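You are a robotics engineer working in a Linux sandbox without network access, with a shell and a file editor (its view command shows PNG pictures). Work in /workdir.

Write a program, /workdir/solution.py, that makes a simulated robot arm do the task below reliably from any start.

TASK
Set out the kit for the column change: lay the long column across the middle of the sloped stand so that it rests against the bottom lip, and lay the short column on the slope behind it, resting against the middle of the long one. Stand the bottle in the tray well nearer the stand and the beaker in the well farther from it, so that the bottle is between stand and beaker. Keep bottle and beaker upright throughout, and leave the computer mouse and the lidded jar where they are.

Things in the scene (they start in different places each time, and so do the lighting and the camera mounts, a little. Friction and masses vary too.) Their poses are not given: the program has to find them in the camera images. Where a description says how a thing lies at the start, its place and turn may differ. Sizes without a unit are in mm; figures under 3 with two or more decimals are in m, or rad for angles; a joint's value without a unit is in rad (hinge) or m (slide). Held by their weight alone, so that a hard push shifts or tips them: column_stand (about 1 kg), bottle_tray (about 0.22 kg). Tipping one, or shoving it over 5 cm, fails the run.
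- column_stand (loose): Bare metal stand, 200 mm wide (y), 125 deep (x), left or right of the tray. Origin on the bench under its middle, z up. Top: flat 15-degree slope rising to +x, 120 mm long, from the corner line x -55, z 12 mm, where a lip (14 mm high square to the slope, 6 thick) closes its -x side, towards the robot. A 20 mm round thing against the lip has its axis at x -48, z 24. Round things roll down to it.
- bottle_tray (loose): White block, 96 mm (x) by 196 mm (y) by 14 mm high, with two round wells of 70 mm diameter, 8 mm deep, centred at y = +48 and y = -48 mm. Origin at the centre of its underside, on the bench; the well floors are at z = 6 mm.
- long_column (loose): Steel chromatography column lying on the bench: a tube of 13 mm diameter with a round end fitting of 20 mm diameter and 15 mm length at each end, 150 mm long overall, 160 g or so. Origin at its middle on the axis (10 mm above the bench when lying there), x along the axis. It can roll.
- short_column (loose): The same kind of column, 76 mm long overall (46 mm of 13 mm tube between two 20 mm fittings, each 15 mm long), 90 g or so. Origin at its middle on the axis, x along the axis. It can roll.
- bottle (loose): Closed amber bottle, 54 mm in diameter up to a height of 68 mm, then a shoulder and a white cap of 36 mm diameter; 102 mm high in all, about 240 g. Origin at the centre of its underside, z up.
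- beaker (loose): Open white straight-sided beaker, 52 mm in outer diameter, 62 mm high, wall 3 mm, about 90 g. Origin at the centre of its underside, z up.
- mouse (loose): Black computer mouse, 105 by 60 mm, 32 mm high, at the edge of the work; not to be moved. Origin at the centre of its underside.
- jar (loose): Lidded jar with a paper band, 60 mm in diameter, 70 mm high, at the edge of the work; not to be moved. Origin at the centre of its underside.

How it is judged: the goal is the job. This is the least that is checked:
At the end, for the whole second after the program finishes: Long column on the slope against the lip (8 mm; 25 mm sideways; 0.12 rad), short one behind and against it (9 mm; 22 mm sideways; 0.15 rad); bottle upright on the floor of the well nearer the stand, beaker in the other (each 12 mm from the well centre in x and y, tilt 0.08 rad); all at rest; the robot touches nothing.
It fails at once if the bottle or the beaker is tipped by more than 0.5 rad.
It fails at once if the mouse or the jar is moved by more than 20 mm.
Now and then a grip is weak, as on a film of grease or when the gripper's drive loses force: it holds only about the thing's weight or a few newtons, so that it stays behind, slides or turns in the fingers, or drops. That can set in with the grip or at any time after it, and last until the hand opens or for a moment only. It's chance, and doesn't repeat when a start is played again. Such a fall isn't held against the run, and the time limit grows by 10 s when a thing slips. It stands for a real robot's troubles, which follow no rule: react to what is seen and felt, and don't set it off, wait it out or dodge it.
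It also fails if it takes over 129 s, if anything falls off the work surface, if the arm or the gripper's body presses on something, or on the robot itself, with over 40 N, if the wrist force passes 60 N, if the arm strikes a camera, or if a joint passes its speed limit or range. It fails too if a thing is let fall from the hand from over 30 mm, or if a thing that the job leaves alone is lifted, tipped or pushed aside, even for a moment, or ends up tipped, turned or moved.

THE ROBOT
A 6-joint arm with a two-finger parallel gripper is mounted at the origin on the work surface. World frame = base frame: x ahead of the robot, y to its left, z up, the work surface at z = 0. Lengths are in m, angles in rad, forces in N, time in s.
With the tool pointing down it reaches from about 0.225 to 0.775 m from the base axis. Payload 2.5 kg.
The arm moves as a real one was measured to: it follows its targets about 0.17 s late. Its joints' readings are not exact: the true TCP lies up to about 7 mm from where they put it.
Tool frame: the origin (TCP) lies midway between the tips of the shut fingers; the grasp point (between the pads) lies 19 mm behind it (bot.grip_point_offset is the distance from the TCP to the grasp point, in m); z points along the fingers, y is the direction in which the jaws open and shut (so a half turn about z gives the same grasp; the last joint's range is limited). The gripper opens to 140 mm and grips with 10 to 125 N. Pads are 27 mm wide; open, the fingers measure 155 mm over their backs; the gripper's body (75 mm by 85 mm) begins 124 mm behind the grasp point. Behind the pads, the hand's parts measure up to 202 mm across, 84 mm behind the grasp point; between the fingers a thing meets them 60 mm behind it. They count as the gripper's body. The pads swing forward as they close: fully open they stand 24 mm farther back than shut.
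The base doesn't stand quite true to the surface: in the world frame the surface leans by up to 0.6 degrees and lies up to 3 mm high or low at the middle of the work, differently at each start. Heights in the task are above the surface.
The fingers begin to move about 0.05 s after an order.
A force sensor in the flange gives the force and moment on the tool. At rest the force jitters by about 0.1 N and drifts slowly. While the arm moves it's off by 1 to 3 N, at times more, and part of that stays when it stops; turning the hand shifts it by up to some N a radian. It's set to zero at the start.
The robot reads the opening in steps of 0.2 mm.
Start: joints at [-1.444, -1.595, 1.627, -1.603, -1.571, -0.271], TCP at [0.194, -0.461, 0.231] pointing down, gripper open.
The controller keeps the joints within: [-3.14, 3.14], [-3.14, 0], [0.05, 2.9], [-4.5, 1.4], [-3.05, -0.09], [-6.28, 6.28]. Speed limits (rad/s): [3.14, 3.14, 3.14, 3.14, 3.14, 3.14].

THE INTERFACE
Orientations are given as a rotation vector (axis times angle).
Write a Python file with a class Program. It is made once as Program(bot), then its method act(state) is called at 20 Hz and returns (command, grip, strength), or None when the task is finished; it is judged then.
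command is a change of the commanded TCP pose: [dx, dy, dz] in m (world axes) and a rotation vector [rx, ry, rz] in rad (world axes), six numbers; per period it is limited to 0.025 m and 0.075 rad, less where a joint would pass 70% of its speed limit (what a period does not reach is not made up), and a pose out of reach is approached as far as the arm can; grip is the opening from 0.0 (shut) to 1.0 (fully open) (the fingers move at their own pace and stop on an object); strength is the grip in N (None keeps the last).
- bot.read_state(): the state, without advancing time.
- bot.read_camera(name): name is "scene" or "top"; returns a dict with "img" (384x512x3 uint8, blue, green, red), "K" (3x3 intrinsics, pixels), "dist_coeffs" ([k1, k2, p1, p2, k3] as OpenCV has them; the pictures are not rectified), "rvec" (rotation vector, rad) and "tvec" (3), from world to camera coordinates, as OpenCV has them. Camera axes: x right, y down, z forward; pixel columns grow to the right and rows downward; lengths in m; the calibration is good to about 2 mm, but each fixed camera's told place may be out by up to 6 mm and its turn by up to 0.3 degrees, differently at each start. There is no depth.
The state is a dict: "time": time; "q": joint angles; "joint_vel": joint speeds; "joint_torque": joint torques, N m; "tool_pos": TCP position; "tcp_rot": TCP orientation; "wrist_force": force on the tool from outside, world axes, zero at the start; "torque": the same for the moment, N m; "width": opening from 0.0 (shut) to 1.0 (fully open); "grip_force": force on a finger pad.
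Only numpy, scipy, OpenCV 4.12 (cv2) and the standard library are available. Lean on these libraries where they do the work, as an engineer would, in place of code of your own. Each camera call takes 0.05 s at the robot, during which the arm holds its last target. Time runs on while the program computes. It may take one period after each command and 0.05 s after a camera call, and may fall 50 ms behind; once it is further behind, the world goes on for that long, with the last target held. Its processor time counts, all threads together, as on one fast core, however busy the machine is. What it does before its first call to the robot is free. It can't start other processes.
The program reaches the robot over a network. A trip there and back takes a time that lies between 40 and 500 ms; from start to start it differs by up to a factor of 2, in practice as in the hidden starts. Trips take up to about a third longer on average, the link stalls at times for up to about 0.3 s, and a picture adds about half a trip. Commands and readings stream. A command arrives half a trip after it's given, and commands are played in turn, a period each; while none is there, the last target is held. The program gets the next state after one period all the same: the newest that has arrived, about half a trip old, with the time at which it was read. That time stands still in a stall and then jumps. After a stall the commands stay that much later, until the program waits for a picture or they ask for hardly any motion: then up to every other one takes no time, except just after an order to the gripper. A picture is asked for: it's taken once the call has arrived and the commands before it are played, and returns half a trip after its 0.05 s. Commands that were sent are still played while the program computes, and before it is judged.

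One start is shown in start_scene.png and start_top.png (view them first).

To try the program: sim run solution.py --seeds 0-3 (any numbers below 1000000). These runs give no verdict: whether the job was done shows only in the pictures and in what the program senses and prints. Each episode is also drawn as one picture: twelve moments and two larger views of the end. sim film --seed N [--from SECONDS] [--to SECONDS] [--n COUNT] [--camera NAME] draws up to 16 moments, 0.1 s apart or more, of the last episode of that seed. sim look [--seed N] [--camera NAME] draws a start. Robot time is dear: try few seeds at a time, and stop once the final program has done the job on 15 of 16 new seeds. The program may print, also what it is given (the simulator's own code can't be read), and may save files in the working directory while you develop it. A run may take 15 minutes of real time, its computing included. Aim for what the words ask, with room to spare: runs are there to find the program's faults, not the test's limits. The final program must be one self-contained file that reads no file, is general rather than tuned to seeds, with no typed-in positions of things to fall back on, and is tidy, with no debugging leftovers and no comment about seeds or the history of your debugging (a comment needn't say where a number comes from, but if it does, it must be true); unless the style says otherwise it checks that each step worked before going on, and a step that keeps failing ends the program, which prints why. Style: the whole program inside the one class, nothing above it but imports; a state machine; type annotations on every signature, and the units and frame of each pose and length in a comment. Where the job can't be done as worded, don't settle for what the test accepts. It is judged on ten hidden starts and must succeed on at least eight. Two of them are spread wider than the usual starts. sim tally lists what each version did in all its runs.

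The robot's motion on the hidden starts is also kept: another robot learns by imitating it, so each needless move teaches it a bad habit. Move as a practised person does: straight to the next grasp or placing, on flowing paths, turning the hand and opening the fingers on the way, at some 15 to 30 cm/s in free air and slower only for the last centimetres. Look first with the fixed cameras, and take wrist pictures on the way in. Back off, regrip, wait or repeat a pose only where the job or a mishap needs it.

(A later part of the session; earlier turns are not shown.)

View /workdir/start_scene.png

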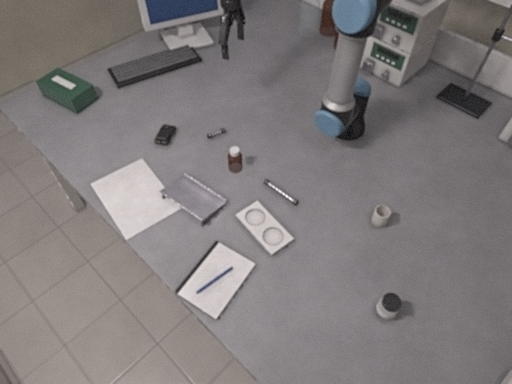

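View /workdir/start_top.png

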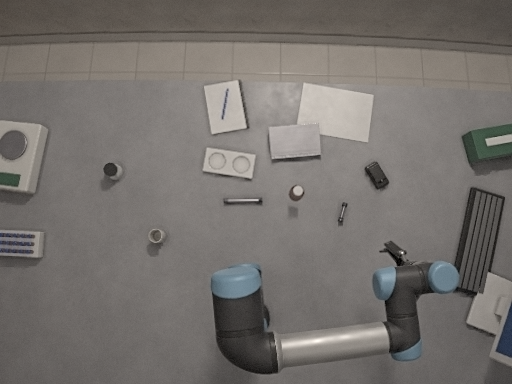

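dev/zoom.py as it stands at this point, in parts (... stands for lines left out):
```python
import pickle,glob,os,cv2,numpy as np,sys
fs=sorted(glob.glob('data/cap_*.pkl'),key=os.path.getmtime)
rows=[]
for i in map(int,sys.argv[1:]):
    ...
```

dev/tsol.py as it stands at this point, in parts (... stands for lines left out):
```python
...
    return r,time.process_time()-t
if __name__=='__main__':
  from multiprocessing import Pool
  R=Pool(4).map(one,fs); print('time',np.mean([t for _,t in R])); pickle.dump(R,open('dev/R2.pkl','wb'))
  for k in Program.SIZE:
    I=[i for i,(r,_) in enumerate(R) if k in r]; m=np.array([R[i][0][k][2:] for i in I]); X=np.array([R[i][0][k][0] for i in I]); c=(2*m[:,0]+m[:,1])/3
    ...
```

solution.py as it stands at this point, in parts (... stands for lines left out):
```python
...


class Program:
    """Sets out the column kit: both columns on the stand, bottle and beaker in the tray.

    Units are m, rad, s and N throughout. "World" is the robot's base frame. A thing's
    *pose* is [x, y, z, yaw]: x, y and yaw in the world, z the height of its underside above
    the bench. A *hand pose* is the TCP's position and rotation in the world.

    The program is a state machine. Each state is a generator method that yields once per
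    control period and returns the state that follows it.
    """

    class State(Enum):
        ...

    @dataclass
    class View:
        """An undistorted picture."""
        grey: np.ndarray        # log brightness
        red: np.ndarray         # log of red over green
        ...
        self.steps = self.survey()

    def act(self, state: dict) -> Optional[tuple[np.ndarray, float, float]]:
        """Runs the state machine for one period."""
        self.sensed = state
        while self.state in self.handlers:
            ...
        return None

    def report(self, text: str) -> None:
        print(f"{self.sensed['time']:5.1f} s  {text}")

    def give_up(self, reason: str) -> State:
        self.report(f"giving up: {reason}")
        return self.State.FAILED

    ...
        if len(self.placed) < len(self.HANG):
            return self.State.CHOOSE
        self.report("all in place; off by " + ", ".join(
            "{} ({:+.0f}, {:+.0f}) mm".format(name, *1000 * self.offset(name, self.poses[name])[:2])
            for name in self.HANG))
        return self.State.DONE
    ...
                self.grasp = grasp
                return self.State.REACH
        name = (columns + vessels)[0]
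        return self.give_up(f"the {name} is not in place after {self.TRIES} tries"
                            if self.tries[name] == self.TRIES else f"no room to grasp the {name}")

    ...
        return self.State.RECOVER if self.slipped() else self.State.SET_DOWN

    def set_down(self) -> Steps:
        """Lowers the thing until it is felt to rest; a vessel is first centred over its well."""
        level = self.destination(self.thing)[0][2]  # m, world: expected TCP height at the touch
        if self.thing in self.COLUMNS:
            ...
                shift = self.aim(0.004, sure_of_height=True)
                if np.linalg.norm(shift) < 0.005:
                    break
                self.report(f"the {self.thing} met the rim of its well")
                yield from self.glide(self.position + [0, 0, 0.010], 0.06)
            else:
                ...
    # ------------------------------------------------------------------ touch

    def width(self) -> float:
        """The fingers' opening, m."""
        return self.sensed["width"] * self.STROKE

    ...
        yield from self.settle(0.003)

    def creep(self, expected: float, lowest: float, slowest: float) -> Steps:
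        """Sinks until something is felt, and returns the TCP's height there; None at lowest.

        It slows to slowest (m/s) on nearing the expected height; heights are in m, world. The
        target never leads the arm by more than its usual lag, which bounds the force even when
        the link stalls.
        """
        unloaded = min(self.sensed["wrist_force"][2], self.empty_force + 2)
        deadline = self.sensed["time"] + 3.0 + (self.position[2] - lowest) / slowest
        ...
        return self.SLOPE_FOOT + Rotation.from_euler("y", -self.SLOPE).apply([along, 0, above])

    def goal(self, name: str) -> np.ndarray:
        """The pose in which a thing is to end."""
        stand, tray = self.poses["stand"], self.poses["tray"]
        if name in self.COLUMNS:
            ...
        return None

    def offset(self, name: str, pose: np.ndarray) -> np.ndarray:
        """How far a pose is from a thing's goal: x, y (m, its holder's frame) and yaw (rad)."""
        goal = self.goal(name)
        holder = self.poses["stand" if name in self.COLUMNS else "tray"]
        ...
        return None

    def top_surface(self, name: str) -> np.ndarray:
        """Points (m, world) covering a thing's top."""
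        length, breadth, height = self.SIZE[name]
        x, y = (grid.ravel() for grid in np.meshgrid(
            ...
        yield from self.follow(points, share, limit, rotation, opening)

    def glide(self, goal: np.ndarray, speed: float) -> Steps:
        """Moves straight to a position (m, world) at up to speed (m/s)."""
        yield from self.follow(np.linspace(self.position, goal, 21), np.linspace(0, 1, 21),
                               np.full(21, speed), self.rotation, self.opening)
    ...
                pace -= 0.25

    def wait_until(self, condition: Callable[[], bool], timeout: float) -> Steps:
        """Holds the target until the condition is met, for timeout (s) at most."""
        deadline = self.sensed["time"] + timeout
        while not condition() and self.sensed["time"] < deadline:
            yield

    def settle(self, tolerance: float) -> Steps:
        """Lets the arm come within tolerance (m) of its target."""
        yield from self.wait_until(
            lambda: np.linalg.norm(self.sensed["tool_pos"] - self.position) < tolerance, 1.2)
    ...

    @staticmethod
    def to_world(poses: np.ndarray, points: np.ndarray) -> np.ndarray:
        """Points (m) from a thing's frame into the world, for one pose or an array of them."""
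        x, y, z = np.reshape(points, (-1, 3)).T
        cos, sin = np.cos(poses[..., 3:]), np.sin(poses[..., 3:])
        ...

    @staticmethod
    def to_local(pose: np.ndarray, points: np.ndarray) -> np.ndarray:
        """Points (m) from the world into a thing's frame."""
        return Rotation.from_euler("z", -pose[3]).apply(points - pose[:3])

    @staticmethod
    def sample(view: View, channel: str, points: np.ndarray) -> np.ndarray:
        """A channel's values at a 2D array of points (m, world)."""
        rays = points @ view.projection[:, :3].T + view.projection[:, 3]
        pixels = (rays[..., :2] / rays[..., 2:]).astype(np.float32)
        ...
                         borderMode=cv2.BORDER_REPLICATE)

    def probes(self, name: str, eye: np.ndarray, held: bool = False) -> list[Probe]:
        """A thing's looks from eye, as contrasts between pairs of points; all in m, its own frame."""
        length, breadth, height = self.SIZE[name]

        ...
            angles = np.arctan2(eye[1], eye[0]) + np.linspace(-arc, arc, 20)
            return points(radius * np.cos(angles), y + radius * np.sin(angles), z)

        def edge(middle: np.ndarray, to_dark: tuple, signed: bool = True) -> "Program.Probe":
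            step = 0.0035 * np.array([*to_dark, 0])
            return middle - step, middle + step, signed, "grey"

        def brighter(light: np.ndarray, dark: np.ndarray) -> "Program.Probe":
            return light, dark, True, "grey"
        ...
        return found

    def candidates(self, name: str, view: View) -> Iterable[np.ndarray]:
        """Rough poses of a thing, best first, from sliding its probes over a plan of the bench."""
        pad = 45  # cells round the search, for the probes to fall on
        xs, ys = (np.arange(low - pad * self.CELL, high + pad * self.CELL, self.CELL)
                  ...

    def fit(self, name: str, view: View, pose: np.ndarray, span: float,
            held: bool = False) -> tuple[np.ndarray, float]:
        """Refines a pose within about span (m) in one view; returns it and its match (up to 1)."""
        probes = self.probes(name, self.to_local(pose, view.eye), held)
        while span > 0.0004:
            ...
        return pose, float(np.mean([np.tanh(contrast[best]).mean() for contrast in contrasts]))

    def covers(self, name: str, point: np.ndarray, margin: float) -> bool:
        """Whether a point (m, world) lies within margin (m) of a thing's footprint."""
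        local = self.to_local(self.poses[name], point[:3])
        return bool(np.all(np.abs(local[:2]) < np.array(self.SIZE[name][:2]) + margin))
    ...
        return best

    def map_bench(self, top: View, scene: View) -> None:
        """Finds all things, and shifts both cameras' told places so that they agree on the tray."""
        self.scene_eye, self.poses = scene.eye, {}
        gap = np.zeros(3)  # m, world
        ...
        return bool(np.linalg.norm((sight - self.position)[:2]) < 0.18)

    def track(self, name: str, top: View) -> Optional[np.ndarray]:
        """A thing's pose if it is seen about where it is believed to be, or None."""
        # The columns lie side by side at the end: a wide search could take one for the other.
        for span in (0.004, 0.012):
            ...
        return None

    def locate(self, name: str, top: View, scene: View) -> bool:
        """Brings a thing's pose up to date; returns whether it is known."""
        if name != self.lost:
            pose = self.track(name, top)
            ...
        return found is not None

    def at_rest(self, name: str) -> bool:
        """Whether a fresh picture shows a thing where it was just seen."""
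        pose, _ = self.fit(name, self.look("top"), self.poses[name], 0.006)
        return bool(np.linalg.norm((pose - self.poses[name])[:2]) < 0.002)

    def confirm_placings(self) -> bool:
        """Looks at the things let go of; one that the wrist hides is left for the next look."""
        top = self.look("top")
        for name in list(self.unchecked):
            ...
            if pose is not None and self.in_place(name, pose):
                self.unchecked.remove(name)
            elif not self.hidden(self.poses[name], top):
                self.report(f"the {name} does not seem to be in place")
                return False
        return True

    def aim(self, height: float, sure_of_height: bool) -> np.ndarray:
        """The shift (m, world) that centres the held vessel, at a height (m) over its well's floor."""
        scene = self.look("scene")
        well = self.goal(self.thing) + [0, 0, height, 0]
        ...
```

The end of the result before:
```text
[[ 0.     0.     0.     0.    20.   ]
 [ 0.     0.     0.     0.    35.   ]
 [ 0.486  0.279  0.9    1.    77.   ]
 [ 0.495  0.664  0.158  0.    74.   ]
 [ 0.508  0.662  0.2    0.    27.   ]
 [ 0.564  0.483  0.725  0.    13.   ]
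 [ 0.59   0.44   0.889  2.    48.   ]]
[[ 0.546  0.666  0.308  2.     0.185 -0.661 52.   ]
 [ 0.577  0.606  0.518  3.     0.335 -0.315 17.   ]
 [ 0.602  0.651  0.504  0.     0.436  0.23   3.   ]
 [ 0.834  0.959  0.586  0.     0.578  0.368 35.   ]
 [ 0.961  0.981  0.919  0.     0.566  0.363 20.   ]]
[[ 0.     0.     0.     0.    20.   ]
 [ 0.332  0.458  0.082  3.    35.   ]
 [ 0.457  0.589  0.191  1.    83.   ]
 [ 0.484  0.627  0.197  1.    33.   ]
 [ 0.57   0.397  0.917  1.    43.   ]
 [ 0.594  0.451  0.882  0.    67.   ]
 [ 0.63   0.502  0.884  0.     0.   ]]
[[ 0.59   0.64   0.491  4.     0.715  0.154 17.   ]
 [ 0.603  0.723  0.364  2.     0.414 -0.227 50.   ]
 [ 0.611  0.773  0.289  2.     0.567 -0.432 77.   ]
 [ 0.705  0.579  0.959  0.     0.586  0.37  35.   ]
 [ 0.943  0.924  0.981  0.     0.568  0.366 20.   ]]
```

```bash
cd /workdir; cat > solution.py <<'E'
from dataclasses import dataclass
from enum import Enum, auto
from typing import Any, Callable, Generator, Iterable, Optional

import cv2
import numpy as np
from scipy.interpolate import BPoly
from scipy.spatial.transform import Rotation, Slerp


class Program:
    """Sets out the column kit: both columns on the stand, bottle and beaker in the tray.

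    Units are m, rad, s and N throughout. "World" is the robot's base frame. A thing's *pose* is
    [x, y, z, yaw]: x, y and yaw in the world, z the height of its underside above the bench.
    A *hand pose* is the TCP's position and rotation in the world.

    The program is a state machine. Each state is a generator method that yields once per control
    period and returns the state that follows it.
    """

    class State(Enum):
        SURVEY = auto()    # find everything, or check the work and find what was lost
        CHOOSE = auto()    # pick the next thing and plan its grasp
        REACH = auto()
        GRASP = auto()
        CARRY = auto()
        SET_DOWN = auto()
        RELEASE = auto()
        RECOVER = auto()   # the grip has faltered on the way
        ABANDON = auto()   # let go of a thing, to find it and take it afresh
        NUDGE = auto()     # slide a column that fell on the stand to the middle
        WITHDRAW = auto()  # clear the cameras' view
        DONE = auto()
        FAILED = auto()

    @dataclass
    class View:
        """An undistorted picture."""
        grey: np.ndarray        # log brightness
        red: np.ndarray         # log of red over green
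        projection: np.ndarray  # 3x4, world (m) to pixels
        eye: np.ndarray         # camera position; m, world

    Steps = Generator[None, None, Any]
    # Pairs of points (m, thing's frame), whether the first must be the brighter, and the channel.
    Probe = tuple[np.ndarray, np.ndarray, bool, str]

    # Half length (x), half width (y) and height of each thing; m, its own frame.
    # They are searched for in this order, the plainest first.
    SIZE = {"tray": (0.048, 0.098, 0.014), "stand": (0.064, 0.100, 0.043),
            "bottle": (0.027, 0.027, 0.102), "beaker": (0.026, 0.026, 0.062),
            "mouse": (0.052, 0.030, 0.032), "jar": (0.030, 0.030, 0.070),
            "long column": (0.075, 0.010, 0.020), "short column": (0.038, 0.010, 0.020)}
    HOLDERS = ("tray", "stand")
    COLUMNS = ("long column", "short column")
    VESSELS = ("beaker", "bottle")
    MOVABLE = COLUMNS + VESSELS
    ROUND = ("beaker", "bottle", "jar")

    SLOPE = np.radians(15)                       # rad
    SLOPE_FOOT = np.array([-0.055, 0.0, 0.012])  # m, stand's frame
    LIP_TOP = 0.026                              # m above the bench
    REST = {"long column": 0.010, "short column": 0.0265}  # m up the slope from its foot
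    ROLL = 0.024  # m farther up the slope that a column is let go, to leave room for a finger
    WELLS = np.array([[0, -0.048, 0.006], [0, 0.048, 0.006]])  # floor centres; m, tray's frame

    # Fingertip height above the underside of a thing when it is held, m.
    HANG = {"long column": 0.004, "short column": 0.004, "beaker": 0.028, "bottle": 0.040}
    # Range of openings at which it is held, m; a column may be held by its tube or a fitting.
    HELD = {"long column": (0.009, 0.022), "short column": (0.009, 0.022),
            "beaker": (0.047, 0.057), "bottle": (0.049, 0.059)}
    STROKE = 0.140                 # m
    GRIP, LIGHT_GRIP = 15.0, 10.0  # N; light enough for a load to slide when pressed down
    TRIES = 4                      # attempts at one thing before giving up

    PERIOD = 0.05                    # s
    LAG = 0.3                        # s from a command to its reading
    SPEED, ACCELERATION = 0.28, 0.8  # m/s, m/s^2
    TURN_RATE = 1.0                  # rad/s
    STIFF_CREEP = 0.004              # m/s, when nothing will give way at the touch
    INNER_RADIUS = 0.27              # m round the base axis that paths keep out of

    SEARCH = ((0.14, 0.79), (-0.68, 0.68))  # m, world: x and y range of the search
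    CELL = 0.003                            # m, its grid
    # Step in log brightness that counts as an edge, and least match (of 1) to believe a find.
    CONTRAST = {"tray": 0.04, "stand": 0.05, "bottle": 0.12, "beaker": 0.12,
                "mouse": 0.25, "jar": 0.15, "long column": 0.15, "short column": 0.15}
    MATCH = {"tray": 0.45, "stand": 0.7, "bottle": 0.52, "beaker": 0.55,
             "mouse": 0.6, "jar": 0.62, "long column": 0.55, "short column": 0.55}

    def __init__(self, bot: Any) -> None:
        cv2.setNumThreads(1)
        self.bot = bot
        self.sensed = bot.read_state()
        # The hand pose being commanded and the one last sent; m, world.
        self.position = np.array(self.sensed["tool_pos"], float)
        self.rotation = Rotation.from_rotvec(self.sensed["tcp_rot"])
        self.sent = (self.position.copy(), self.rotation)
        self.opening, self.strength = self.STROKE, self.GRIP  # m, N

        self.poses: dict[str, np.ndarray] = {}
        self.camera_shift = {"top": np.zeros(3), "scene": np.zeros(3)}  # m, world
        self.scene_eye = np.zeros(3)  # the scene camera's position; m, world
        # The bench's height as the arm reads it, which is a few mm above zero on average:
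        # the weights of bench_terms() (m, then three slopes) and their covariance.
        self.bench_mean = np.array([0.0045, 0.0, 0.0, 0.0])
        self.bench_cov = np.diag(np.square([0.003, 0.006, 0.006, 0.010]))

        self.thing = ""                   # the one being worked on
        self.lost = ""                    # one that must be searched for
        self.placed: set[str] = set()
        self.unchecked: set[str] = set()  # placed, but not looked at since
        self.tries = dict.fromkeys(self.MOVABLE, 0)
        self.blind_looks = self.rolling_looks = 0
        self.grasp = (*self.sent, self.STROKE)   # hand pose (m, world) and opening (m) to go to
        self.held_width: Optional[float] = None  # m; None while the hand is empty
        self.hang = 0.0         # m that the load reaches beyond the TCP
        self.empty_force = 0.0  # N, world z: the wrist's reading with an empty hand

        state = self.State
        self.handlers = {
            state.SURVEY: self.survey, state.CHOOSE: self.choose, state.REACH: self.reach,
            state.GRASP: self.take_hold, state.CARRY: self.carry, state.SET_DOWN: self.set_down,
            state.RELEASE: self.release, state.RECOVER: self.recover, state.ABANDON: self.abandon,
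            state.NUDGE: self.nudge, state.WITHDRAW: self.withdraw}
        self.state = state.SURVEY
        self.steps = self.survey()

    def act(self, state: dict) -> Optional[tuple[np.ndarray, float, float]]:
        """Runs the state machine for one period."""
        self.sensed = state
        while self.state in self.handlers:
            try:
                next(self.steps)
            except StopIteration as end:
                self.state = end.value
                if self.state in self.handlers:
                    self.steps = self.handlers[self.state]()
                continue
            change = np.r_[self.position - self.sent[0],
                           (self.rotation * self.sent[1].inv()).as_rotvec()]
            self.sent = (self.position.copy(), self.rotation)
            return change, self.opening / self.STROKE, self.strength
        return None

    def report(self, text: str) -> None:
        print(f"{self.sensed['time']:5.1f} s  {text}")

    def give_up(self, reason: str) -> State:
        self.report(f"giving up: {reason}")
        return self.State.FAILED

    # ---------------------------------------------------------------------------------- states

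    def survey(self) -> Steps:
        yield from ()
        top, scene = self.look("top"), self.look("scene")
        needed = self.HOLDERS + self.MOVABLE
        if any(self.tries.values()):
            missing = [name for name in needed if not self.locate(name, top, scene)]
        else:
            self.map_bench(top, scene)
            missing = [name for name in needed if name not in self.poses]
        if missing:
            self.blind_looks += 1
            if self.blind_looks > 2:
                return self.give_up(f"the {missing[0]} is not to be seen, or has fallen over")
            return self.State.WITHDRAW
        if self.lost in self.COLUMNS and not self.at_rest(self.lost):
            self.rolling_looks += 1
            if self.rolling_looks > 20:
                return self.give_up(f"the {self.lost} does not come to rest")
            return self.State.SURVEY
        # A vessel that fell may be perched on a well's rim: it counts only if it was set down.
        self.placed = {name for name in (*self.COLUMNS, *self.placed)
                       if self.in_place(name, self.poses[name])}
        self.lost, self.unchecked, self.blind_looks = "", set(), 0
        if len(self.placed) < len(self.MOVABLE):
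            return self.State.CHOOSE
        self.report("all in place; seen off by " + ", ".join(
            "{} ({:+.0f}, {:+.0f}) mm".format(name, *1000 * self.offset(name, self.poses[name]))
            for name in self.MOVABLE))
        return self.State.DONE

    def choose(self) -> Steps:
        """Takes the columns first, the long one before the short, unless a vessel is in the way."""
        yield from ()
        column = [name for name in self.COLUMNS if name not in self.placed][:1]
        vessels = [name for name in self.VESSELS if name not in self.placed]
        if not column + vessels:
            return self.State.WITHDRAW
        # Hand poses (m, world) and openings (m) at which the column is taken and let go.
        hands = [hand for name in column
                 for hand in ((*self.column_grasp(name), 0.09), (*self.destination(name), 0.03))]
        blocking = [name for name in vessels
                    if any(self.intrusion(*hand, [name])[0] > 0 for hand in hands)]
        for name in blocking + column + vessels:
            grasp = self.plan_grasp(name)
            if self.tries[name] < self.TRIES and (grasp is not None or self.lies_at_lip(name)):
                self.thing = name
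                self.tries[name] += 1
                if self.lies_at_lip(name):
                    return self.State.NUDGE
                self.grasp = grasp
                return self.State.REACH
        name = (column + vessels)[0]
        if self.tries[name] == self.TRIES:
            return self.give_up(f"the {name} is not in place after {self.TRIES} tries")
        return self.give_up(f"there is no room to grasp the {name}")

    def reach(self) -> Steps:
        """Goes to the grasp; the last placing is checked while the arm catches up."""
        yield from self.travel(*self.grasp)
        if self.unchecked and not self.confirm_placings():
            return self.State.WITHDRAW
        yield from self.settle(0.004)
        return self.State.GRASP

    def take_hold(self) -> Steps:
        self.empty_force = self.sensed["wrist_force"][2]
        if self.thing in self.COLUMNS:
            yield from self.feel_for_bench()
        low, high = self.HELD[self.thing]
        for _ in range(self.TRIES):
            self.opening, self.strength = 0.0, self.GRIP
            yield from self.wait_until(
                lambda: self.width() < low or (self.width() < high and self.firm()), 0.9)
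            yield
            if not low < self.width() < high:
                self.report(f"missed the {self.thing}: fingers at {1000 * self.width():.0f} mm")
                break
            if self.firm():
                self.held_width, self.hang = self.width(), self.HANG[self.thing]
                return self.State.CARRY
            self.report(f"the grip on the {self.thing} is weak")
            yield from self.let_go()
        return self.State.ABANDON

    def carry(self) -> Steps:
        position, rotation = self.destination(self.thing)
        hover = 0.008 if self.thing in self.COLUMNS else 0.020  # m above the touch-down
        arrived = yield from self.travel(position + [0, 0, hover], rotation, 0.0)
        return self.State.SET_DOWN if arrived and not self.slipped() else self.State.RECOVER

    def set_down(self) -> Steps:
        """Lowers the thing until it is felt to rest; a vessel is first centred over its well."""
        level = self.destination(self.thing)[0][2]  # m, world: TCP height expected at the touch
        if self.thing in self.COLUMNS:
            touch = yield from self.creep(level, level - 0.010, 0.009)
        else:
            yield from self.settle(0.004)
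            shift = np.zeros(3)  # m, world
            if self.sensed["wrist_force"][2] < self.empty_force + 4:  # it hangs free
                shift = self.aim(self.sensed["tool_pos"][2] - level, touching=False) - [0, 0, 0.004]
            for attempts_left in reversed(range(3)):
                yield from self.glide(self.position + shift, 0.05)
                touch = yield from self.creep(level, level - 0.012, 0.012)
                if touch is None or touch < level + 0.004:
                    break
                # An early touch is on the rim, or on the floor after a slide in the fingers.
                shift = self.aim(0.004, touching=True)
                if np.linalg.norm(shift) < 0.005:
                    break
                self.report(f"the {self.thing} met the rim of its well")
                if not attempts_left:
                    return self.State.ABANDON
                yield from self.glide(self.position + [0, 0, 0.010], 0.06)
                yield from self.settle(0.006)
        if self.slipped():
            return self.State.RECOVER
        if touch is not None and abs(touch - level) < 0.006:
            self.learn_bench(self.bench(self.position)[0] + touch - level, 0.002)
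        return self.State.RELEASE

    def release(self) -> Steps:
        if not (yield from self.let_go()):
            return self.give_up(f"the fingers do not let go of the {self.thing}")
        self.report(f"set the {self.thing} down")
        self.poses[self.thing] = self.goal(self.thing)
        self.placed.add(self.thing)
        self.unchecked.add(self.thing)
        return self.State.CHOOSE

    def recover(self) -> Steps:
        """Once the arm stands, goes on if the grip is sound, or else puts down what it holds."""
        self.report(f"the grip on the {self.thing} faltered")
        yield from self.settle(0.002)
        if self.width() < 0.008:
            return self.State.ABANDON
        name, shifted = self.thing, self.slipped()
        below = np.r_[self.position[:2], self.bench(self.position)[0] + self.hang]  # m, world
        room_below = self.intrusion(below, self.rotation, self.width() + 0.03,
                                    self.others(name), load=name)[0] <= 0
        if not shifted and (self.firm() or not room_below):
            return self.State.CARRY
        if shifted:  # it may hang by its very top
            self.held_width, self.hang = self.width(), self.SIZE[name][2]
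        if room_below:
            self.poses[name][:3] = [*self.position[:2], 0.0]
        pose = self.poses[name]
        ground = self.bench(pose)[0] + pose[2]  # m, world
        if not room_below:
            above = np.r_[pose[:2], ground + self.hang + 0.01]  # m, world
            if not (yield from self.travel(above, self.grasp[1], 0.0)):
                return self.State.RECOVER
        yield from self.creep(ground + self.hang, ground + self.HANG[name] - 0.002,
                              self.STIFF_CREEP if shifted else 0.009)
        return self.State.RECOVER if self.slipped() else self.State.ABANDON

    def abandon(self) -> Steps:
        if self.width() > 0.008 and not (yield from self.let_go()):
            return self.give_up(f"the fingers do not let go of the {self.thing}")
        self.held_width, self.lost = None, self.thing
        return self.State.WITHDRAW

    def nudge(self) -> Steps:
        """Pushes a column by its end with shut fingers: at the lip there is no room to grasp it."""
        name, stand = self.thing, self.poses["stand"]
        self.report(f"pushing the {name} to the middle of the stand")
        aside = self.offset(name, self.poses[name])[1]  # m, stand's y
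        side = np.array([0, np.sign(aside), 0])
        # Fingertips against the end of a centred column, and clear of it as it lies; m, stand's frame.
        end = self.on_slope(self.REST[name] + 0.014, 0.009) + (self.SIZE[name][0] + 0.0075) * side
        clear = end + (abs(aside) + 0.020) * side
        points = self.to_world(stand, np.array([clear, end, end + 0.008 * side]))
        points[:, 2] += self.bench(stand)[0]
        yield from self.travel(points[0], self.hand_rotation(stand[3], self.SLOPE, np.pi / 2), 0.0)
        for point in points[1:]:
            yield from self.glide(point, 0.05)
            yield from self.settle(0.002)
        self.poses[name], self.lost = self.goal(name), name
        return self.State.WITHDRAW

    def withdraw(self) -> Steps:
        """Draws back towards the base; to look for something, also swings aside."""
        bearing = np.arctan2(self.position[1], self.position[0])  # rad, world
        if self.blind_looks:
            bearing = -np.copysign(1.2, bearing)
        elif self.lost and np.hypot(*self.position[:2]) < 0.58:
            bearing += np.copysign(0.7, bearing) * (1 if abs(bearing) < 0.5 else -1)
        lookout = np.array([0.32 * np.cos(bearing), 0.32 * np.sin(bearing), 0.16])  # m, world
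        jaws = self.rotation.apply([0, 1, 0])
        upright = self.hand_rotation(np.arctan2(jaws[1], jaws[0]))
        yield from self.travel(lookout, upright, max(self.opening, 0.08))
        yield from self.settle(0.02)
        return self.State.SURVEY

    # ----------------------------------------------------------------------------------- touch

    def width(self) -> float:
        """The fingers' opening, m."""
        return self.sensed["width"] * self.STROKE

    def firm(self) -> bool:
        return self.sensed["grip_force"] > 0.55 * self.GRIP

    def slipped(self) -> bool:
        return self.held_width is not None and abs(self.width() - self.held_width) > 0.004

    @staticmethod
    def tip_retreat(opening: float) -> float:
        """How far (m) the fingertips stand behind the TCP at an opening (m), on 0.1 m links."""
        return 0.1 * (np.cos(0.05) - np.cos(np.arcsin(opening / 0.2 - 0.05)))

    @staticmethod
    def bench_terms(point: np.ndarray) -> np.ndarray:
        """Offset, lean in x and y, and the arm's error with reach, at a point (m, world)."""
        return np.array([1.0, point[0] - 0.45, point[1], np.hypot(*point[:2]) - 0.5])

    def bench(self, point: np.ndarray) -> tuple[float, float]:
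        """The bench's height under a point (both m, world) and its standard deviation (m)."""
        terms = self.bench_terms(point)
        return terms @ self.bench_mean, np.sqrt(terms @ self.bench_cov @ terms + 0.001 ** 2)

    def learn_bench(self, height: float, noise: float) -> None:
        """Kalman update with the bench's height (m, world) under the hand, good to noise (m)."""
        terms = self.bench_terms(self.position)
        gain = self.bench_cov @ terms / (terms @ self.bench_cov @ terms + noise ** 2)
        self.bench_mean += gain * (height - terms @ self.bench_mean)
        self.bench_cov -= np.outer(gain, terms @ self.bench_cov)

    def feel_for_bench(self) -> Steps:
        """Brings the fingertips to their height for a column, which is too thin to do so by sight.

        The arm is stiff and answers late, so it must not run into the bench. But the pads swing
        forward as they close, and with a light grip they stop gently where they meet it.
        """
        support = self.poses[self.thing][2]  # m above the bench
        bench, spread = self.bench(self.position)
        ground, touch = bench + support, None  # m, world
        if self.position[2] > ground - spread:  # too little room to open for a swing that long
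            touch = yield from self.creep(self.position[2], ground - 2 * spread, self.STIFF_CREEP)
        if touch is None:
            pressed = self.empty_force + 6  # N
            self.opening, self.strength = 0.030, self.LIGHT_GRIP
            yield from self.wait_until(
                lambda: self.width() < 0.033 or self.sensed["wrist_force"][2] > pressed, 1.5)
            touch = self.sensed["tool_pos"][2]
            if self.sensed["wrist_force"][2] <= pressed:
                touch -= 0.003  # m: not met, so it lies a little lower
        ground = touch + self.tip_retreat(self.width())
        if not support:
            self.learn_bench(ground, 0.001)
        yield from self.glide(np.r_[self.position[:2], ground + self.HANG[self.thing]], 0.08)
        yield from self.settle(0.003)

    def creep(self, expected: float, lowest: float, slowest: float) -> Steps:
        """Sinks until something is felt, and returns the TCP's height there; None at lowest.

        It slows to slowest (m/s) on nearing the expected height; heights are in m, world. The
        target never leads the arm by more than its usual lag, which bounds the force even when
        the link stalls.
        """
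        pressed = min(self.sensed["wrist_force"][2], self.empty_force + 2) + 3.5  # N
        deadline = self.sensed["time"] + 3.0 + (self.position[2] - lowest) / slowest
        while self.sensed["time"] < deadline and not self.slipped():
            height = self.sensed["tool_pos"][2]
            if self.sensed["wrist_force"][2] > pressed:
                self.position[2] = height
                return height
            if height < lowest + 0.0005:
                break
            speed = np.clip(3.0 * (self.position[2] - expected), slowest, 3 * slowest)
            step = max(self.position[2] - speed * self.PERIOD, height - speed * self.LAG, lowest)
            self.position[2] = min(self.position[2], step)
            yield
        return None

    def let_go(self) -> Steps:
        """Opens the fingers just clear of the thing; returns whether they did open."""
        width = self.width()
        self.held_width = None
        self.opening = min(width + (0.010 if self.thing in self.COLUMNS else 0.030), self.STROKE)
        opened = min(width + 0.004, self.STROKE - 0.001)  # m
        yield from self.wait_until(lambda: self.width() > opened, 1.5)
        return self.width() > opened

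    # -------------------------------------------------------------------------------- planning

    def others(self, name: str) -> list[str]:
        return [other for other in self.poses if other != name]

    def hand_rotation(self, yaw: float, tilt: float = 0.0, twist: float = 0.0) -> Rotation:
        """Hand down with its jaws along yaw (world), then leant back by tilt and twisted; rad.

        Of the two half turns that give the same grasp, it is the nearer one within range.
        """
        down = Rotation.from_matrix([[0, 1, 0], [1, 0, 0], [0, 0, -1]])
        options = [Rotation.from_euler("ZYZ", [yaw, -tilt, twist + half]) * down
                   for half in (0, np.pi)]
        turns = np.array([(self.rotation.inv() * option).as_rotvec()[2] for option in options])
        return options[np.argmin(np.abs(turns) + 10 * (np.abs(self.sensed["q"][5] + turns) > 4.2))]

    def on_slope(self, along: float, above: float) -> np.ndarray:
        """A point so far (m) up the slope from its foot and above it; m, stand's frame."""
        return self.SLOPE_FOOT + Rotation.from_euler("y", -self.SLOPE).apply([along, 0, above])

    def goal(self, name: str) -> np.ndarray:
        """The pose in which a thing is to end."""
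        stand = self.poses["stand"]
        if name in self.COLUMNS:
            underside = self.on_slope(self.REST[name], 0.010) - [0, 0, 0.010]  # m, stand's frame
            return np.r_[self.to_world(stand, underside)[0], stand[3] + np.pi / 2]
        wells = self.to_world(self.poses["tray"], self.WELLS)  # m, world
        near, far = wells[np.argsort(np.linalg.norm(wells - stand[:3], axis=1))]
        return np.r_[near if name == "bottle" else far, 0.0]

    def offset(self, name: str, pose: np.ndarray) -> np.ndarray:
        """How far a pose is from a thing's goal: x, y (m, its holder's frame) and yaw (rad)."""
        goal = self.goal(name)
        holder = self.poses["stand" if name in self.COLUMNS else "tray"]
        x, y, _ = self.to_local(holder, pose[:3]) - self.to_local(holder, goal[:3])
        return np.array([x, y, (pose[3] - goal[3] + np.pi / 2) % np.pi - np.pi / 2])

    def in_place(self, name: str, pose: np.ndarray) -> bool:
        offset = np.abs(self.offset(name, pose))
        if name in self.COLUMNS:
            return bool(np.all(offset < [0.009, 0.016, 0.11]))  # m, m, rad
        return bool(np.hypot(*offset[:2]) < 0.011)  # m

    def lies_at_lip(self, name: str) -> bool:
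        """Whether a column lies at the foot of the slope, however far to one side."""
        offset = np.abs(self.offset(name, self.poses[name]))
        return name in self.COLUMNS and bool(np.all(offset < [0.015, 0.105, 0.3]))  # m, m, rad

    def destination(self, name: str) -> tuple[np.ndarray, Rotation]:
        """The hand pose (m, world) at which a held thing touches down."""
        if name in self.COLUMNS:
            stand = self.poses["stand"]
            tips = self.on_slope(self.REST[name] + self.ROLL, self.HANG[name])  # m, stand's frame
            position = self.to_world(stand, tips)[0]
            position[2] += self.bench(position)[0]
            return position, self.hand_rotation(stand[3], self.SLOPE)
        position = self.goal(name)[:3]
        position[2] += self.bench(position)[0] + self.HANG[name]
        rotation = self.clear_rotation(name, position, 0.085, 0.012)
        return position, self.hand_rotation(self.poses["tray"][3]) if rotation is None else rotation

    def clear_rotation(self, name: str, position: np.ndarray, opening: float,
                       margin: float) -> Optional[Rotation]:
        """A hand rotation round a vessel, at a position (m, world) and opening (m), with margin (m).

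        The jaws lie as squarely as they can across the scene camera's view of the vessel's well,
        so that this camera will see the vessel between the fingers there.
        """
        sight = self.scene_eye - self.goal(name)[:3]  # m, world
        for turn in sorted(np.linspace(-1.6, 1.6, 17), key=abs):
            rotation = self.hand_rotation(np.arctan2(sight[1], sight[0]) + np.pi / 2 + turn)
            if self.intrusion(position, rotation, opening, self.others(name), margin)[0] <= 0:
                return rotation
        return None

    def column_grasp(self, name: str) -> tuple[np.ndarray, Rotation]:
        """The hand pose (m, world) in which a column is held where it lies."""
        pose = self.poses[name]
        position = pose[:3] + [0, 0, self.bench(pose)[0] + self.HANG[name]]
        return position, self.hand_rotation(pose[3] + np.pi / 2)

    def plan_grasp(self, name: str) -> Optional[tuple[np.ndarray, Rotation, float]]:
        """The hand pose (m, world) and opening (m) with which to come down round a thing."""
        pose = self.poses[name]
        bench, spread = self.bench(pose)
        for margin in (0.012, 0.006, 0.0):  # m round the hand
            if name in self.VESSELS:
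                position = pose[:3] + [0, 0, bench + self.HANG[name]]
                for opening in (0.100, 0.085):
                    rotation = self.clear_rotation(name, position, opening, margin)
                    if rotation is not None:
                        return position, rotation, opening
                continue
            # The open fingertips stop above the highest that the bench may be. They open wide
            # enough, if there is room, to swing down to the lowest.
            position, rotation = self.column_grasp(name)
            doubt = 2.7 * spread + 0.001  # m
            openings = np.arange(0.135, 0.04, -0.005)
            for opening in openings[self.tip_retreat(openings - 0.005) < 2 * doubt]:
                if self.intrusion(position, rotation, opening, self.others(name), margin)[0] <= 0:
                    position[2] = bench + pose[2] + doubt - self.tip_retreat(opening)
                    return position, rotation, opening
        return None

    def top_surface(self, name: str) -> np.ndarray:
        """Points (m, world) covering a thing's top."""
        length, breadth, height = self.SIZE[name]
        x, y = (grid.ravel() for grid in np.meshgrid(
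            *(np.linspace(-half, half, int(half / 0.008) + 2) for half in (length, breadth))))
        if name in self.ROUND:
            x, y = np.array([x, y]) * length / np.maximum(np.hypot(x, y), length)
        z = np.full_like(x, height)
        if name == "stand":
            z = np.maximum(height + (x - length) * np.tan(self.SLOPE), self.LIP_TOP)
        pose = self.poses[name]
        return self.to_world(pose, np.c_[x, y, z + self.bench(pose)[0]])

    def intrusion(self, positions: np.ndarray, rotations: Rotation, opening: float,
                  names: Iterable[str], margin: float = 0.012, load: str = "") -> np.ndarray:
        """For each hand pose (m, world), how far (m) it must back off to clear the named things.

        The hand at an opening (m), with any load in it, is a stack of boxes widened by margin (m).
        """
        # Half size across and along the jaws, and distance behind the TCP; m, tool frame.
        boxes = [(0.014, opening / 2 + 0.008, 0.0),
                 (0.020, max(opening / 2 + 0.031, 0.064), 0.055),
                 (0.040, 0.045, 0.140)]
        if load:
            boxes.append((*self.SIZE[load][:2], -self.hang))
        points = np.vstack([np.empty((0, 3)), *map(self.top_surface, names)])
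        local = (points - np.reshape(positions, (-1, 1, 3))) @ rotations.as_matrix()
        across, along, behind = np.abs(local[..., 0]), np.abs(local[..., 1]), -local[..., 2]
        return np.max([np.where((across < x + margin) & (along < y + margin), behind - z, -1.0)
                       for x, y, z in boxes], axis=(0, 2), initial=-1.0)

    def arch(self, goal: np.ndarray, rotation: Rotation,
             opening: float) -> tuple[np.ndarray, np.ndarray]:
        """The lowest smooth path to a hand pose (m, world) over all things, at an opening (m).

        It backs out along the fingers, arches across and comes in along them. Returns points
        (m, world) and, for each, the share of the way across and of the turn that is done.
        """
        load = self.thing if self.held_width is not None else ""
        names, opening = self.others(load), max(opening, self.width())
        gap = 0.020  # m kept under the hand and its load
        # The least TCP height above the bench for moving across, m. A vessel that slips must
        # come to stand clear of the fingers, or they would drag it over.
        floor = max(self.SIZE[load][2] + 0.008, self.hang + gap, 0.035) if load else 0.035
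        ends = []
        for position, turned in ((self.position, self.rotation), (goal, rotation)):
            back = turned.apply([0, 0, -1])
            depth = max(self.intrusion(position, turned, opening, names, load=load)[0] + gap,
                        self.bench(position)[0] + floor - position[2], 0.0)
            ends.append((position + depth * back, back, depth > 0))
        (start, start_back, leaving), (end, end_back, entering) = ends

        u = np.linspace(0, 1, 81)
        share = (u ** 3 * (10 - 15 * u + 6 * u ** 2)).clip(0, 1)
        checked = slice(4, -4, 2)
        turns = Slerp([0, 1], Rotation.concatenate([self.rotation, rotation]))(share[checked])
        rounding = min(0.035, 0.25 * np.linalg.norm(end - start))  # m of rise for the corners
        for summit in min(start[2], end[2]) + rounding + np.arange(0, 0.25, 0.015):
            up = start + max(summit - start[2], 0.5 * rounding * leaving) * start_back
            over = end + max(summit - end[2], 0.5 * rounding * entering) * end_back
            points = BPoly(np.array([start, up, up, over, over, end])[:, None], [0, 1])(u)
            radius = np.hypot(points[:, 0], points[:, 1])
            inner = min(self.INNER_RADIUS, radius[0], radius[-1])
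            points[:, :2] *= np.maximum(inner / radius, 1.0)[:, None]
            if self.intrusion(points[checked], turns, opening, names, load=load).max() < -0.7 * gap:
                break
        return (np.vstack([np.linspace(self.position, start, 20), points, np.linspace(end, goal, 20)]),
                np.r_[np.zeros(20), share, np.ones(20)])

    # ---------------------------------------------------------------------------------- motion

    def travel(self, goal: np.ndarray, rotation: Rotation, opening: float) -> Steps:
        """Moves through free air to a hand pose (m, world), setting the opening (m) on the way."""
        points, share = self.arch(goal, rotation, opening)
        to_go = np.linalg.norm(points - goal, axis=1)  # m
        limits = np.minimum(0.06 + 3.0 * to_go, self.SPEED)  # m/s, easing over the last centimetres
        return (yield from self.follow(points, share, limits, rotation, opening))

    def glide(self, goal: np.ndarray, speed: float) -> Steps:
        """Moves straight to a position (m, world) at up to speed (m/s)."""
        yield from self.follow(np.linspace(self.position, goal, 21), np.ones(21),
                               np.full(21, speed), self.rotation, self.opening)

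    def schedule(self, points: np.ndarray, limits: np.ndarray) -> np.ndarray:
        """The time (s) from each point (m, world) to the next, within the speed limits (m/s)."""
        lengths = np.linalg.norm(np.diff(points, axis=0), axis=1)
        heading = np.diff(points, axis=0) / lengths[:, None]
        curvature = 2 * np.linalg.norm(np.diff(heading, axis=0), axis=1) / (lengths[1:] + lengths[:-1])
        cornering = np.sqrt(1.5 * self.ACCELERATION / (curvature + 1e-6))
        speed = np.r_[0.0, np.minimum(limits[1:-1], cornering), 0.0]
        for i in (*range(len(lengths)), *reversed(range(len(lengths)))):
            reachable = np.sqrt(speed[i:i + 2].min() ** 2 + 2 * self.ACCELERATION * lengths[i])
            speed[i:i + 2] = np.minimum(speed[i:i + 2], reachable)
        return 2 * lengths / (speed[1:] + speed[:-1])

    def follow(self, points: np.ndarray, share: np.ndarray, limits: np.ndarray,
               rotation: Rotation, opening: float) -> Steps:
        """Runs along points (m, world), making each one's share of the turn to rotation.

        It brakes if the load slips or the grip fades, and returns whether it got to the end.
        """
        distinct = np.r_[True, np.linalg.norm(np.diff(points, axis=0), axis=1) > 1e-6]
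        points, share, limits = points[distinct], share[distinct], limits[distinct]
        if len(points) < 3:
            return True
        turning = np.diff(share) * (rotation * self.rotation.inv()).magnitude() / self.TURN_RATE
        times = np.r_[0, np.cumsum(np.maximum(self.schedule(points, limits), turning))]
        turn = Slerp([0, 1], Rotation.concatenate([self.rotation, rotation]))
        was_firm = self.held_width is not None and self.firm()
        clock, pace = 0.0, 1.0
        while clock < times[-1] and pace > 0:
            clock += pace * self.PERIOD
            self.position = np.array([np.interp(clock, times, axis) for axis in points.T])
            done = np.interp(clock, times, share)
            self.rotation = turn(done)
            if done > 0.02:
                self.opening = opening
            yield
            if pace < 1 or self.slipped() or (was_firm and not self.firm() and done < 0.95):
                pace -= 0.25
        return clock >= times[-1]

    def wait_until(self, condition: Callable[[], bool], timeout: float) -> Steps:
        """Holds the target until the condition is met, for timeout (s) at most."""
        deadline = self.sensed["time"] + timeout
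        while not condition() and self.sensed["time"] < deadline:
            yield

    def settle(self, tolerance: float) -> Steps:
        """Lets the arm come within tolerance (m) of its target."""
        yield from self.wait_until(
            lambda: np.linalg.norm(self.sensed["tool_pos"] - self.position) < tolerance, 1.5)

    # ---------------------------------------------------------------------------------- vision

    def look(self, camera: str) -> View:
        """Takes a picture and undistorts it at twice its size."""
        shot = self.bot.read_camera(camera)
        rows, columns = shot["img"].shape[:2]
        doubled = np.array([[2, 0, 0.5], [0, 2, 0.5], [0, 0, 1]]) @ shot["K"]
        maps = cv2.initUndistortRectifyMap(shot["K"], shot["dist_coeffs"], None, doubled,
                                           (2 * columns, 2 * rows), cv2.CV_32FC1)
        image = cv2.remap(shot["img"], *maps, cv2.INTER_CUBIC).astype(np.float32)
        log = cv2.log(cv2.GaussianBlur(image, (0, 0), 0.9) + 12)
        rotation = cv2.Rodrigues(shot["rvec"])[0]
        translation = shot["tvec"] + rotation @ self.camera_shift[camera]  # m, camera's frame
        return self.View(grey=cv2.transform(log, np.array([[0.2, 0.5, 0.3]])),
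                         red=cv2.GaussianBlur(log[..., 2] - log[..., 1], (0, 0), 1.0),
                         projection=doubled @ np.c_[rotation, translation],
                         eye=-rotation.T @ translation)

    @staticmethod
    def to_world(poses: np.ndarray, points: np.ndarray) -> np.ndarray:
        """Points (m) from a thing's frame into the world, for one pose or an array of them."""
        x, y, z = np.reshape(points, (-1, 3)).T
        cos, sin = np.cos(poses[..., 3:]), np.sin(poses[..., 3:])
        turned = np.broadcast_arrays(cos * x - sin * y, sin * x + cos * y, z)
        return np.stack(turned, axis=-1) + poses[..., None, :3]

    @staticmethod
    def to_local(pose: np.ndarray, points: np.ndarray) -> np.ndarray:
        """Points (m) from the world into a thing's frame."""
        return Rotation.from_euler("z", -pose[3]).apply(points - pose[:3])

    @staticmethod
    def sample(view: View, channel: str, points: np.ndarray) -> np.ndarray:
        """A channel's values at a 2D array of points (m, world)."""
        rays = points @ view.projection[:, :3].T + view.projection[:, 3]
        pixels = (rays[..., :2] / rays[..., 2:]).astype(np.float32)
        return cv2.remap(getattr(view, channel), pixels, None, cv2.INTER_LINEAR,
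                         borderMode=cv2.BORDER_REPLICATE)

    def probes(self, name: str, eye: np.ndarray, held: bool = False) -> list[Probe]:
        """A thing's looks from eye, as contrasts between pairs of points; all in m, its own frame."""
        length, breadth, height = self.SIZE[name]

        def points(x: Any, y: Any, z: Any) -> np.ndarray:
            return np.stack(np.broadcast_arrays(x, y, z), axis=-1).reshape(-1, 3)

        def ring(radius: float, z: float, y: float = 0.0, arc: float = 3.0) -> np.ndarray:
            angles = np.arctan2(eye[1], eye[0]) + np.linspace(-arc, arc, 20)
            return points(radius * np.cos(angles), y + radius * np.sin(angles), z)

        def edge(middle: np.ndarray, to_dark: tuple, signed: bool = True) -> "Program.Probe":
            step = 0.0035 * np.array([*to_dark, 0])
            return middle - step, middle + step, signed, "grey"

        def brighter(light: np.ndarray, dark: np.ndarray) -> "Program.Probe":
            return light, dark, True, "grey"

        if name == "bottle":  # dark amber foot, and the white cap unless the hand shades it
            inside, outside = ring(0.021, 0, arc=1.5), ring(0.029, 0, arc=1.5)
            foot = [brighter(outside, inside), (inside, outside, True, "red")]
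            return foot if held else [*foot, brighter(ring(0.014, height), ring(0.022, height))]
        if name == "beaker" and held:  # its near rim, and its sides against the black pads
            across = np.array([-eye[1], eye[0], 0]) / np.hypot(*eye[:2])
            axis = points(0, 0, np.linspace(0.036, 0.056, 6))
            rim = brighter(ring(0.0255, height, arc=1.2), ring(0.0175, height, arc=1.2))
            return [rim, rim, *(brighter(axis + side * 0.022 * across, axis + side * 0.030 * across)
                                for side in (-1, 1))]
        if name == "beaker":  # bright rim
            return [brighter(ring(0.0245, height), ring(r, height)) for r in (0.009, 0.017, 0.032)]
        if name == "jar":  # light band, dark lid
            band = ring(0.030, 0.030, arc=1.0)
            return [brighter(band, ring(0.020, height, arc=1.0)),
                    brighter(band, ring(0.038, 0, arc=1.0)),
                    brighter(ring(0.035, height), ring(0.025, height))]
        run = np.linspace(-0.85, 0.85, 12)
        found = []
        for side, (_, well_y, _) in zip((-1, 1), self.WELLS):
            if name == "tray":  # white block, each well a dark circle
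                well = ring(0.034, 0.012, well_y)
                found += [edge(points(side * length, run * breadth, height), (side, 0)),
                          edge(points(run[::2] * length, side * breadth, height), (0, side)),
                          brighter(ring(0.040, height, well_y), well),
                          brighter(ring(0.027, 0.008, well_y), well)]
            elif name == "stand":  # bare metal, which may be lighter or darker than the bench
                x, _, z = self.on_slope(0.120, 0) if side > 0 else self.on_slope(-0.006, 0.014)
                flank = np.linspace(self.on_slope(0.01, 0), self.on_slope(0.11, 0), 12)
                found += [edge(points(x, run * breadth, z), (side, 0), False),
                          edge(flank + [0, side * breadth, 0], (0, side), False)]
            elif name == "mouse":  # dark all round
                found += [edge(points(side * length, run[3:9] * breadth, 0.012), (-side, 0)),
                          edge(points(run[2:10] * length, side * breadth, 0.012), (0, -side))]
            else:  # column: a bright tube with dark flanks, between dark fittings
                x, z = np.linspace(0.02 - length, length - 0.02, int(length / 0.009)), height / 2
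                flank, y = points(x, side * 0.0075, z), np.array([-1, -1, 1, 1])
                fitting = side * (length - np.array([0.004, 0.011] * 2))
                found += [brighter(points(x, 0.0, z), flank)] * 2
                found += [brighter(points(x, side * 0.018, z), flank),
                          brighter(points(fitting, 0.017 * y, z), points(fitting, 0.007 * y, z)),
                          brighter(points(side * (length + 0.007), 0.006 * y[1:3], z),
                                   points(side * (length - 0.004), 0.006 * y[1:3], z)),
                          brighter(points(side * (length - 0.020), 0.002 * y[1:3], z),
                                   points(side * (length - 0.012), 0.003 * y[1:3], z))]
        return found

    def candidates(self, name: str, view: View) -> Iterable[np.ndarray]:
        """Rough poses of a thing, best first, from sliding its probes over a plan of the bench."""
        pad = 45  # cells round the search, for the probes to fall on
        xs, ys = (np.arange(low - pad * self.CELL, high + pad * self.CELL, self.CELL)
                  for low, high in self.SEARCH)  # m, world
        eye = view.eye - [np.mean(self.SEARCH[0]), 0, 0]  # m from the middle of the search
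        probes = self.probes(name, eye)
        if name in ("bottle", "jar"):  # only the cap or lid looks the same everywhere
            probes = probes[-1:]
        level = np.mean([probe[0][:, 2].mean() for probe in probes])  # m above the bench
        plan = self.sample(view, "grey", np.stack(np.broadcast_arrays(xs[:, None], ys, level), -1))
        plan /= self.CONTRAST[name]
        if name in self.HOLDERS:
            yaws = np.arange(-0.8, 0.81, 0.05)
        else:
            yaws = np.arange(0, np.pi, np.pi if name in self.ROUND else 0.005 / self.SIZE[name][0])
        rows, columns = len(xs) - 2 * pad, len(ys) - 2 * pad
        scores = np.zeros((len(yaws), rows, columns), np.float32)
        contrasts: dict[tuple, np.ndarray] = {}
        for score, yaw in zip(scores, yaws):
            for *pair, signed, _ in probes:
                first, second = (self.to_world(np.array([0, 0, 0, yaw]), ends) for ends in pair)
                parallax = (level - first[:, 2:]) * eye[:2] / eye[2]  # m, world
                steps = np.rint((second - first)[:, :2] / self.CELL).astype(int)
                cells = np.rint(((first + second)[:, :2] / 2 + parallax) / self.CELL - steps / 2)
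                for (i, j), step in zip(cells.astype(int) + pad, steps):
                    key = (*step, signed)
                    if key not in contrasts:
                        contrast = np.tanh(plan - np.roll(plan, -step, (0, 1)))
                        contrasts[key] = contrast if signed else np.abs(contrast)
                    window = contrasts[key][i:i + rows, j:j + columns]
                    cv2.scaleAdd(window, 1 / len(steps), score, score)
        best = scores.max(axis=0)
        while best.max() > 0:
            i, j = np.unravel_index(best.argmax(), best.shape)
            yield np.array([xs[i + pad], ys[j + pad], 0.0, yaws[scores[:, i, j].argmax()]])
            cv2.circle(best, (int(j), int(i)), 10, 0.0, -1)

    def fit(self, name: str, view: View, pose: np.ndarray, span: float,
            held: bool = False) -> tuple[np.ndarray, float]:
        """Refines a pose within about span (m) in one view; returns it and its match (up to 1)."""
        probes = self.probes(name, self.to_local(pose, view.eye), held)
        while True:
            shifts = np.linspace(-span, span, 2 * int(np.ceil(max(span / 0.004, 3))) + 1)  # m
            turns = np.linspace(-span, span, 5) / max(self.SIZE[name][:2])  # rad
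            grid = np.meshgrid(shifts, shifts, 0, 0 if name in self.ROUND else turns)
            poses = pose + np.stack(grid, -1).reshape(-1, 4)
            contrasts = []
            for first, second, signed, channel in probes:
                step = (self.sample(view, channel, self.to_world(poses, first))
                        - self.sample(view, channel, self.to_world(poses, second)))
                contrasts.append((step if signed else np.abs(step)) / self.CONTRAST[name])
            # Saturation keeps strong clutter out of the wide search; arcsinh then centres on edges.
            squash = np.tanh if span > 0.005 else np.arcsinh
            best = np.argmax(sum(squash(contrast).mean(axis=1) for contrast in contrasts))
            pose, span = poses[best], shifts[1] - shifts[0]
            if span < 0.0004:
                return pose, float(np.mean([np.tanh(each[best]).mean() for each in contrasts]))

    def covers(self, name: str, point: np.ndarray, margin: float) -> bool:
        """Whether a point (m, world) lies within margin (m) of a thing's footprint."""
        if name not in self.poses:
            return False
        local = self.to_local(self.poses[name], point[:3])
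        return bool(np.all(np.abs(local[:2]) < np.array(self.SIZE[name][:2]) + margin))

    def support(self, name: str, point: np.ndarray) -> float:
        """Height above the bench (m) of what a thing would rest on at a point (m, world)."""
        if self.covers("stand", point, 0.0):
            x = self.to_local(self.poses["stand"], point[:3])[0]
            return self.SLOPE_FOOT[2] + (x - self.SLOPE_FOOT[0]) * np.tan(self.SLOPE)
        if self.covers("tray", point, 0.0):
            to_wells = (self.WELLS - self.to_local(self.poses["tray"], point[:3]))[:, :2]
            in_well = name in self.VESSELS and np.linalg.norm(to_wells, axis=1).min() < 0.012
            return self.WELLS[0, 2] if in_well else self.SIZE["tray"][2]
        return 0.0

    def find(self, name: str, lead: View, second: View,
             taken: list[str]) -> tuple[Optional[np.ndarray], float]:
        """A thing's pose in the lead view (or None), away from the taken things, and its match."""
        spacing = min(self.SIZE[name][:2]) - 0.007  # m from its middle to another thing, at least
        free = (pose for pose in self.candidates(name, lead)
                if not any(self.covers(other, pose, spacing) for other in taken))
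        best, best_match = None, self.MATCH[name]
        for _, rough in zip(range(5), free):
            rough[:3] += (lead.eye - rough[:3]) * self.support(name, rough) / lead.eye[2]
            pose, match = self.fit(name, lead, rough, 0.0045)
            if (2 * match + 1) / 3 > best_match:  # it may yet win with the second view's vote
                match = (2 * match + self.fit(name, second, pose, 0.018)[1]) / 3
                if match > best_match:
                    best, best_match = pose, match
        return best, best_match

    def map_bench(self, top: View, scene: View) -> None:
        """Finds all things, and shifts both cameras' told places so that they agree on the tray."""
        self.scene_eye, self.poses = scene.eye, {}
        for name in self.SIZE:
            finds = [self.find(name, top, scene, list(self.poses))]
            if name == "jar":  # glare can hide its lid from either camera
                finds.append(self.find(name, scene, top, list(self.poses)))
            pose, _ = max(finds, key=lambda found: found[1])
            if pose is not None:
                self.poses[name] = pose
        if "tray" in self.poses:
            tray = self.poses["tray"]
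            gap = (self.fit("tray", scene, tray, 0.024)[0] - tray)[:3]  # m, world
            self.camera_shift["top"] -= 0.4 * gap  # the steeper view is trusted more
            self.camera_shift["scene"] += 0.6 * gap
            for pose in self.poses.values():
                pose[:3] += 0.4 * gap

    def hidden(self, name: str, top: View) -> bool:
        """Whether the wrist may stand between a thing and the top camera."""
        place = self.poses[name][:3]
        sight = place + (top.eye - place) * (self.position[2] + 0.35) / top.eye[2]  # m, world
        return bool(np.linalg.norm((sight - self.position)[:2]) < 0.18)

    def track(self, name: str, top: View) -> Optional[np.ndarray]:
        """A thing's pose if it is seen about where it is believed to be, or None."""
        # The columns end side by side, and a wide search could take one for the other: so a
        # narrow one comes first. Spans in m.
        for span, extra in ((0.004, 0.1), (0.012, 0.0)):
            pose, match = self.fit(name, top, self.poses[name], span)
            if match > self.MATCH[name] + extra:
                return pose
        return None

    def locate(self, name: str, top: View, scene: View) -> bool:
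        """Brings a thing's pose up to date; returns whether it is known."""
        pose = None if name == self.lost else self.track(name, top)
        if pose is None:
            if name != self.lost and name not in self.placed and self.hidden(name, top):
                return True
            may_overlap = (self.lost, *(self.HOLDERS if name in self.MOVABLE else self.MOVABLE))
            taken = [other for other in self.others(name) if other not in may_overlap]
            pose, _ = self.find(name, top, scene, taken)
        if pose is None:
            return False
        # The holders were measured best while empty; that is kept unless they have shifted.
        if name in self.MOVABLE or np.linalg.norm((pose - self.poses[name])[:2]) > 0.004:
            self.poses[name] = pose
        return True

    def at_rest(self, name: str) -> bool:
        """Whether a fresh picture shows a thing where it was just seen."""
        pose, _ = self.fit(name, self.look("top"), self.poses[name], 0.0045)
        return bool(np.linalg.norm((pose - self.poses[name])[:2]) < 0.002)

    def confirm_placings(self) -> bool:
        """Looks at the things let go of; one that the wrist hides is left for the next look."""
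        top = self.look("top")
        for name in sorted(self.unchecked):
            pose = self.track(name, top)
            if pose is not None and self.in_place(name, pose):
                self.unchecked.remove(name)
            elif not self.hidden(name, top):
                self.report(f"the {name} does not seem to be in place")
                return False
        return True

    def aim(self, height: float, touching: bool) -> np.ndarray:
        """The shift (m, world) that centres the held vessel, at a height (m) over its well's floor."""
        scene = self.look("scene")
        well = self.goal(self.thing) + [0, 0, height, 0]
        pose, match = self.fit(self.thing, scene, well, 0.015, held=True)
        if match < 0.45:
            return np.zeros(3)
        shift = (well - pose)[:3]
        if not touching:
            # A vessel that has slid down in the fingers also looks nearer the camera, so a large
            # shift away from the camera is made only in part.
            away = (well[:3] - scene.eye) * [1, 1, 0]
            away /= np.linalg.norm(away)
            depth = shift @ away  # m
            shift += away * (min(depth, 0.0015 + depth / 2, 0.006) - depth)
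        return shift
E
cat > dev/wrap2.txt <<'E'
    def learn_bench(self,h,n):
        print('   bench %s %+.1f expected %+.1f sd %.1f'%(self.state.name,h*1000,*np.array(self.bench(self.position))*1000)); super().learn_bench(h,n)
    def aim(self,h,touching):
        r=super().aim(h,touching); print('   aim',touching,np.round(r*1000,1)); return r
E
cat > dev/go.sh <<'E'
cat solution.py dev/wrap.txt dev/wrap2.txt $2 > dev/run.py; sim run dev/run.py --seeds $1 | grep -v -e drawn -e printed
E
cat > dev/off.py <<'E'
import pickle,glob,os,numpy as np,sys,time
sys.path.insert(0,'.'); from solution import Program
np.set_printoptions(precision=3,suppress=True,linewidth=200)
fs=sorted(glob.glob('data/cap_*.pkl'),key=os.path.getmtime); R0=pickle.load(open('dev/R2.pkl','rb'))
class Bot:
    def __init__(s,d): s.d=d
    def read_state(s): return s.d['state']
    def read_camera(s,n): return s.d[n][0]
def one(f):
    p=Program(Bot(pickle.load(open(f,'rb')))); t=time.process_time(); p.act(p.sensed); t=time.process_time()-t
    return p.poses,t,p.state.name,p.thing,p.grasp[2],p.camera_shift['top']
if __name__=='__main__':
  from multiprocessing import Pool
  R=Pool(4).map(one,fs); print('time',np.mean([r[1] for r in R]),set(r[2] for r in R),[(i,r[3]) for i,r in enumerate(R) if r[3]!='long column'],np.sort([r[4] for r in R])[:15])
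  pickle.dump(R,open('dev/R3.pkl','wb'))
  for k in Program.SIZE:
    print(k,'missing',[i for i,r in enumerate(R) if k not in r[0]],'moved',[(i,r[0][k][:2]) for i,r in enumerate(R[:len(R0)]) if k in r[0] and np.linalg.norm((r[0][k][:3]+r[5]-R0[i][0][k.split()[0]][0][:3]))>(.02 if k in('jar','mouse') else .004)])
E
export OMP_NUM_THREADS=1 OPENBLAS_NUM_THREADS=1; python3 dev/off.py
```

```text
time 0.5779805356145834 {'REACH'} [(6, 'beaker'), (47, 'bottle')] [0.045 0.045 0.05  0.055 0.065 0.075 0.08  0.085 0.09  0.095 0.1   0.1   0.1   0.105 0.105]
tray missing [] moved []
stand missing [] moved []
bottle missing [] moved []
beaker missing [] moved []
mouse missing [] moved []
jar missing [] moved [(3, array([0.582, 0.622])), (27, array([0.494, 0.527])), (48, array([0.567, 0.497])), (74, array([0.58 , 0.509]))]
long column missing [] moved [(40, array([0.4  , 0.228])), (64, array([0.443, 0.356]))]
short column missing [] moved []
```

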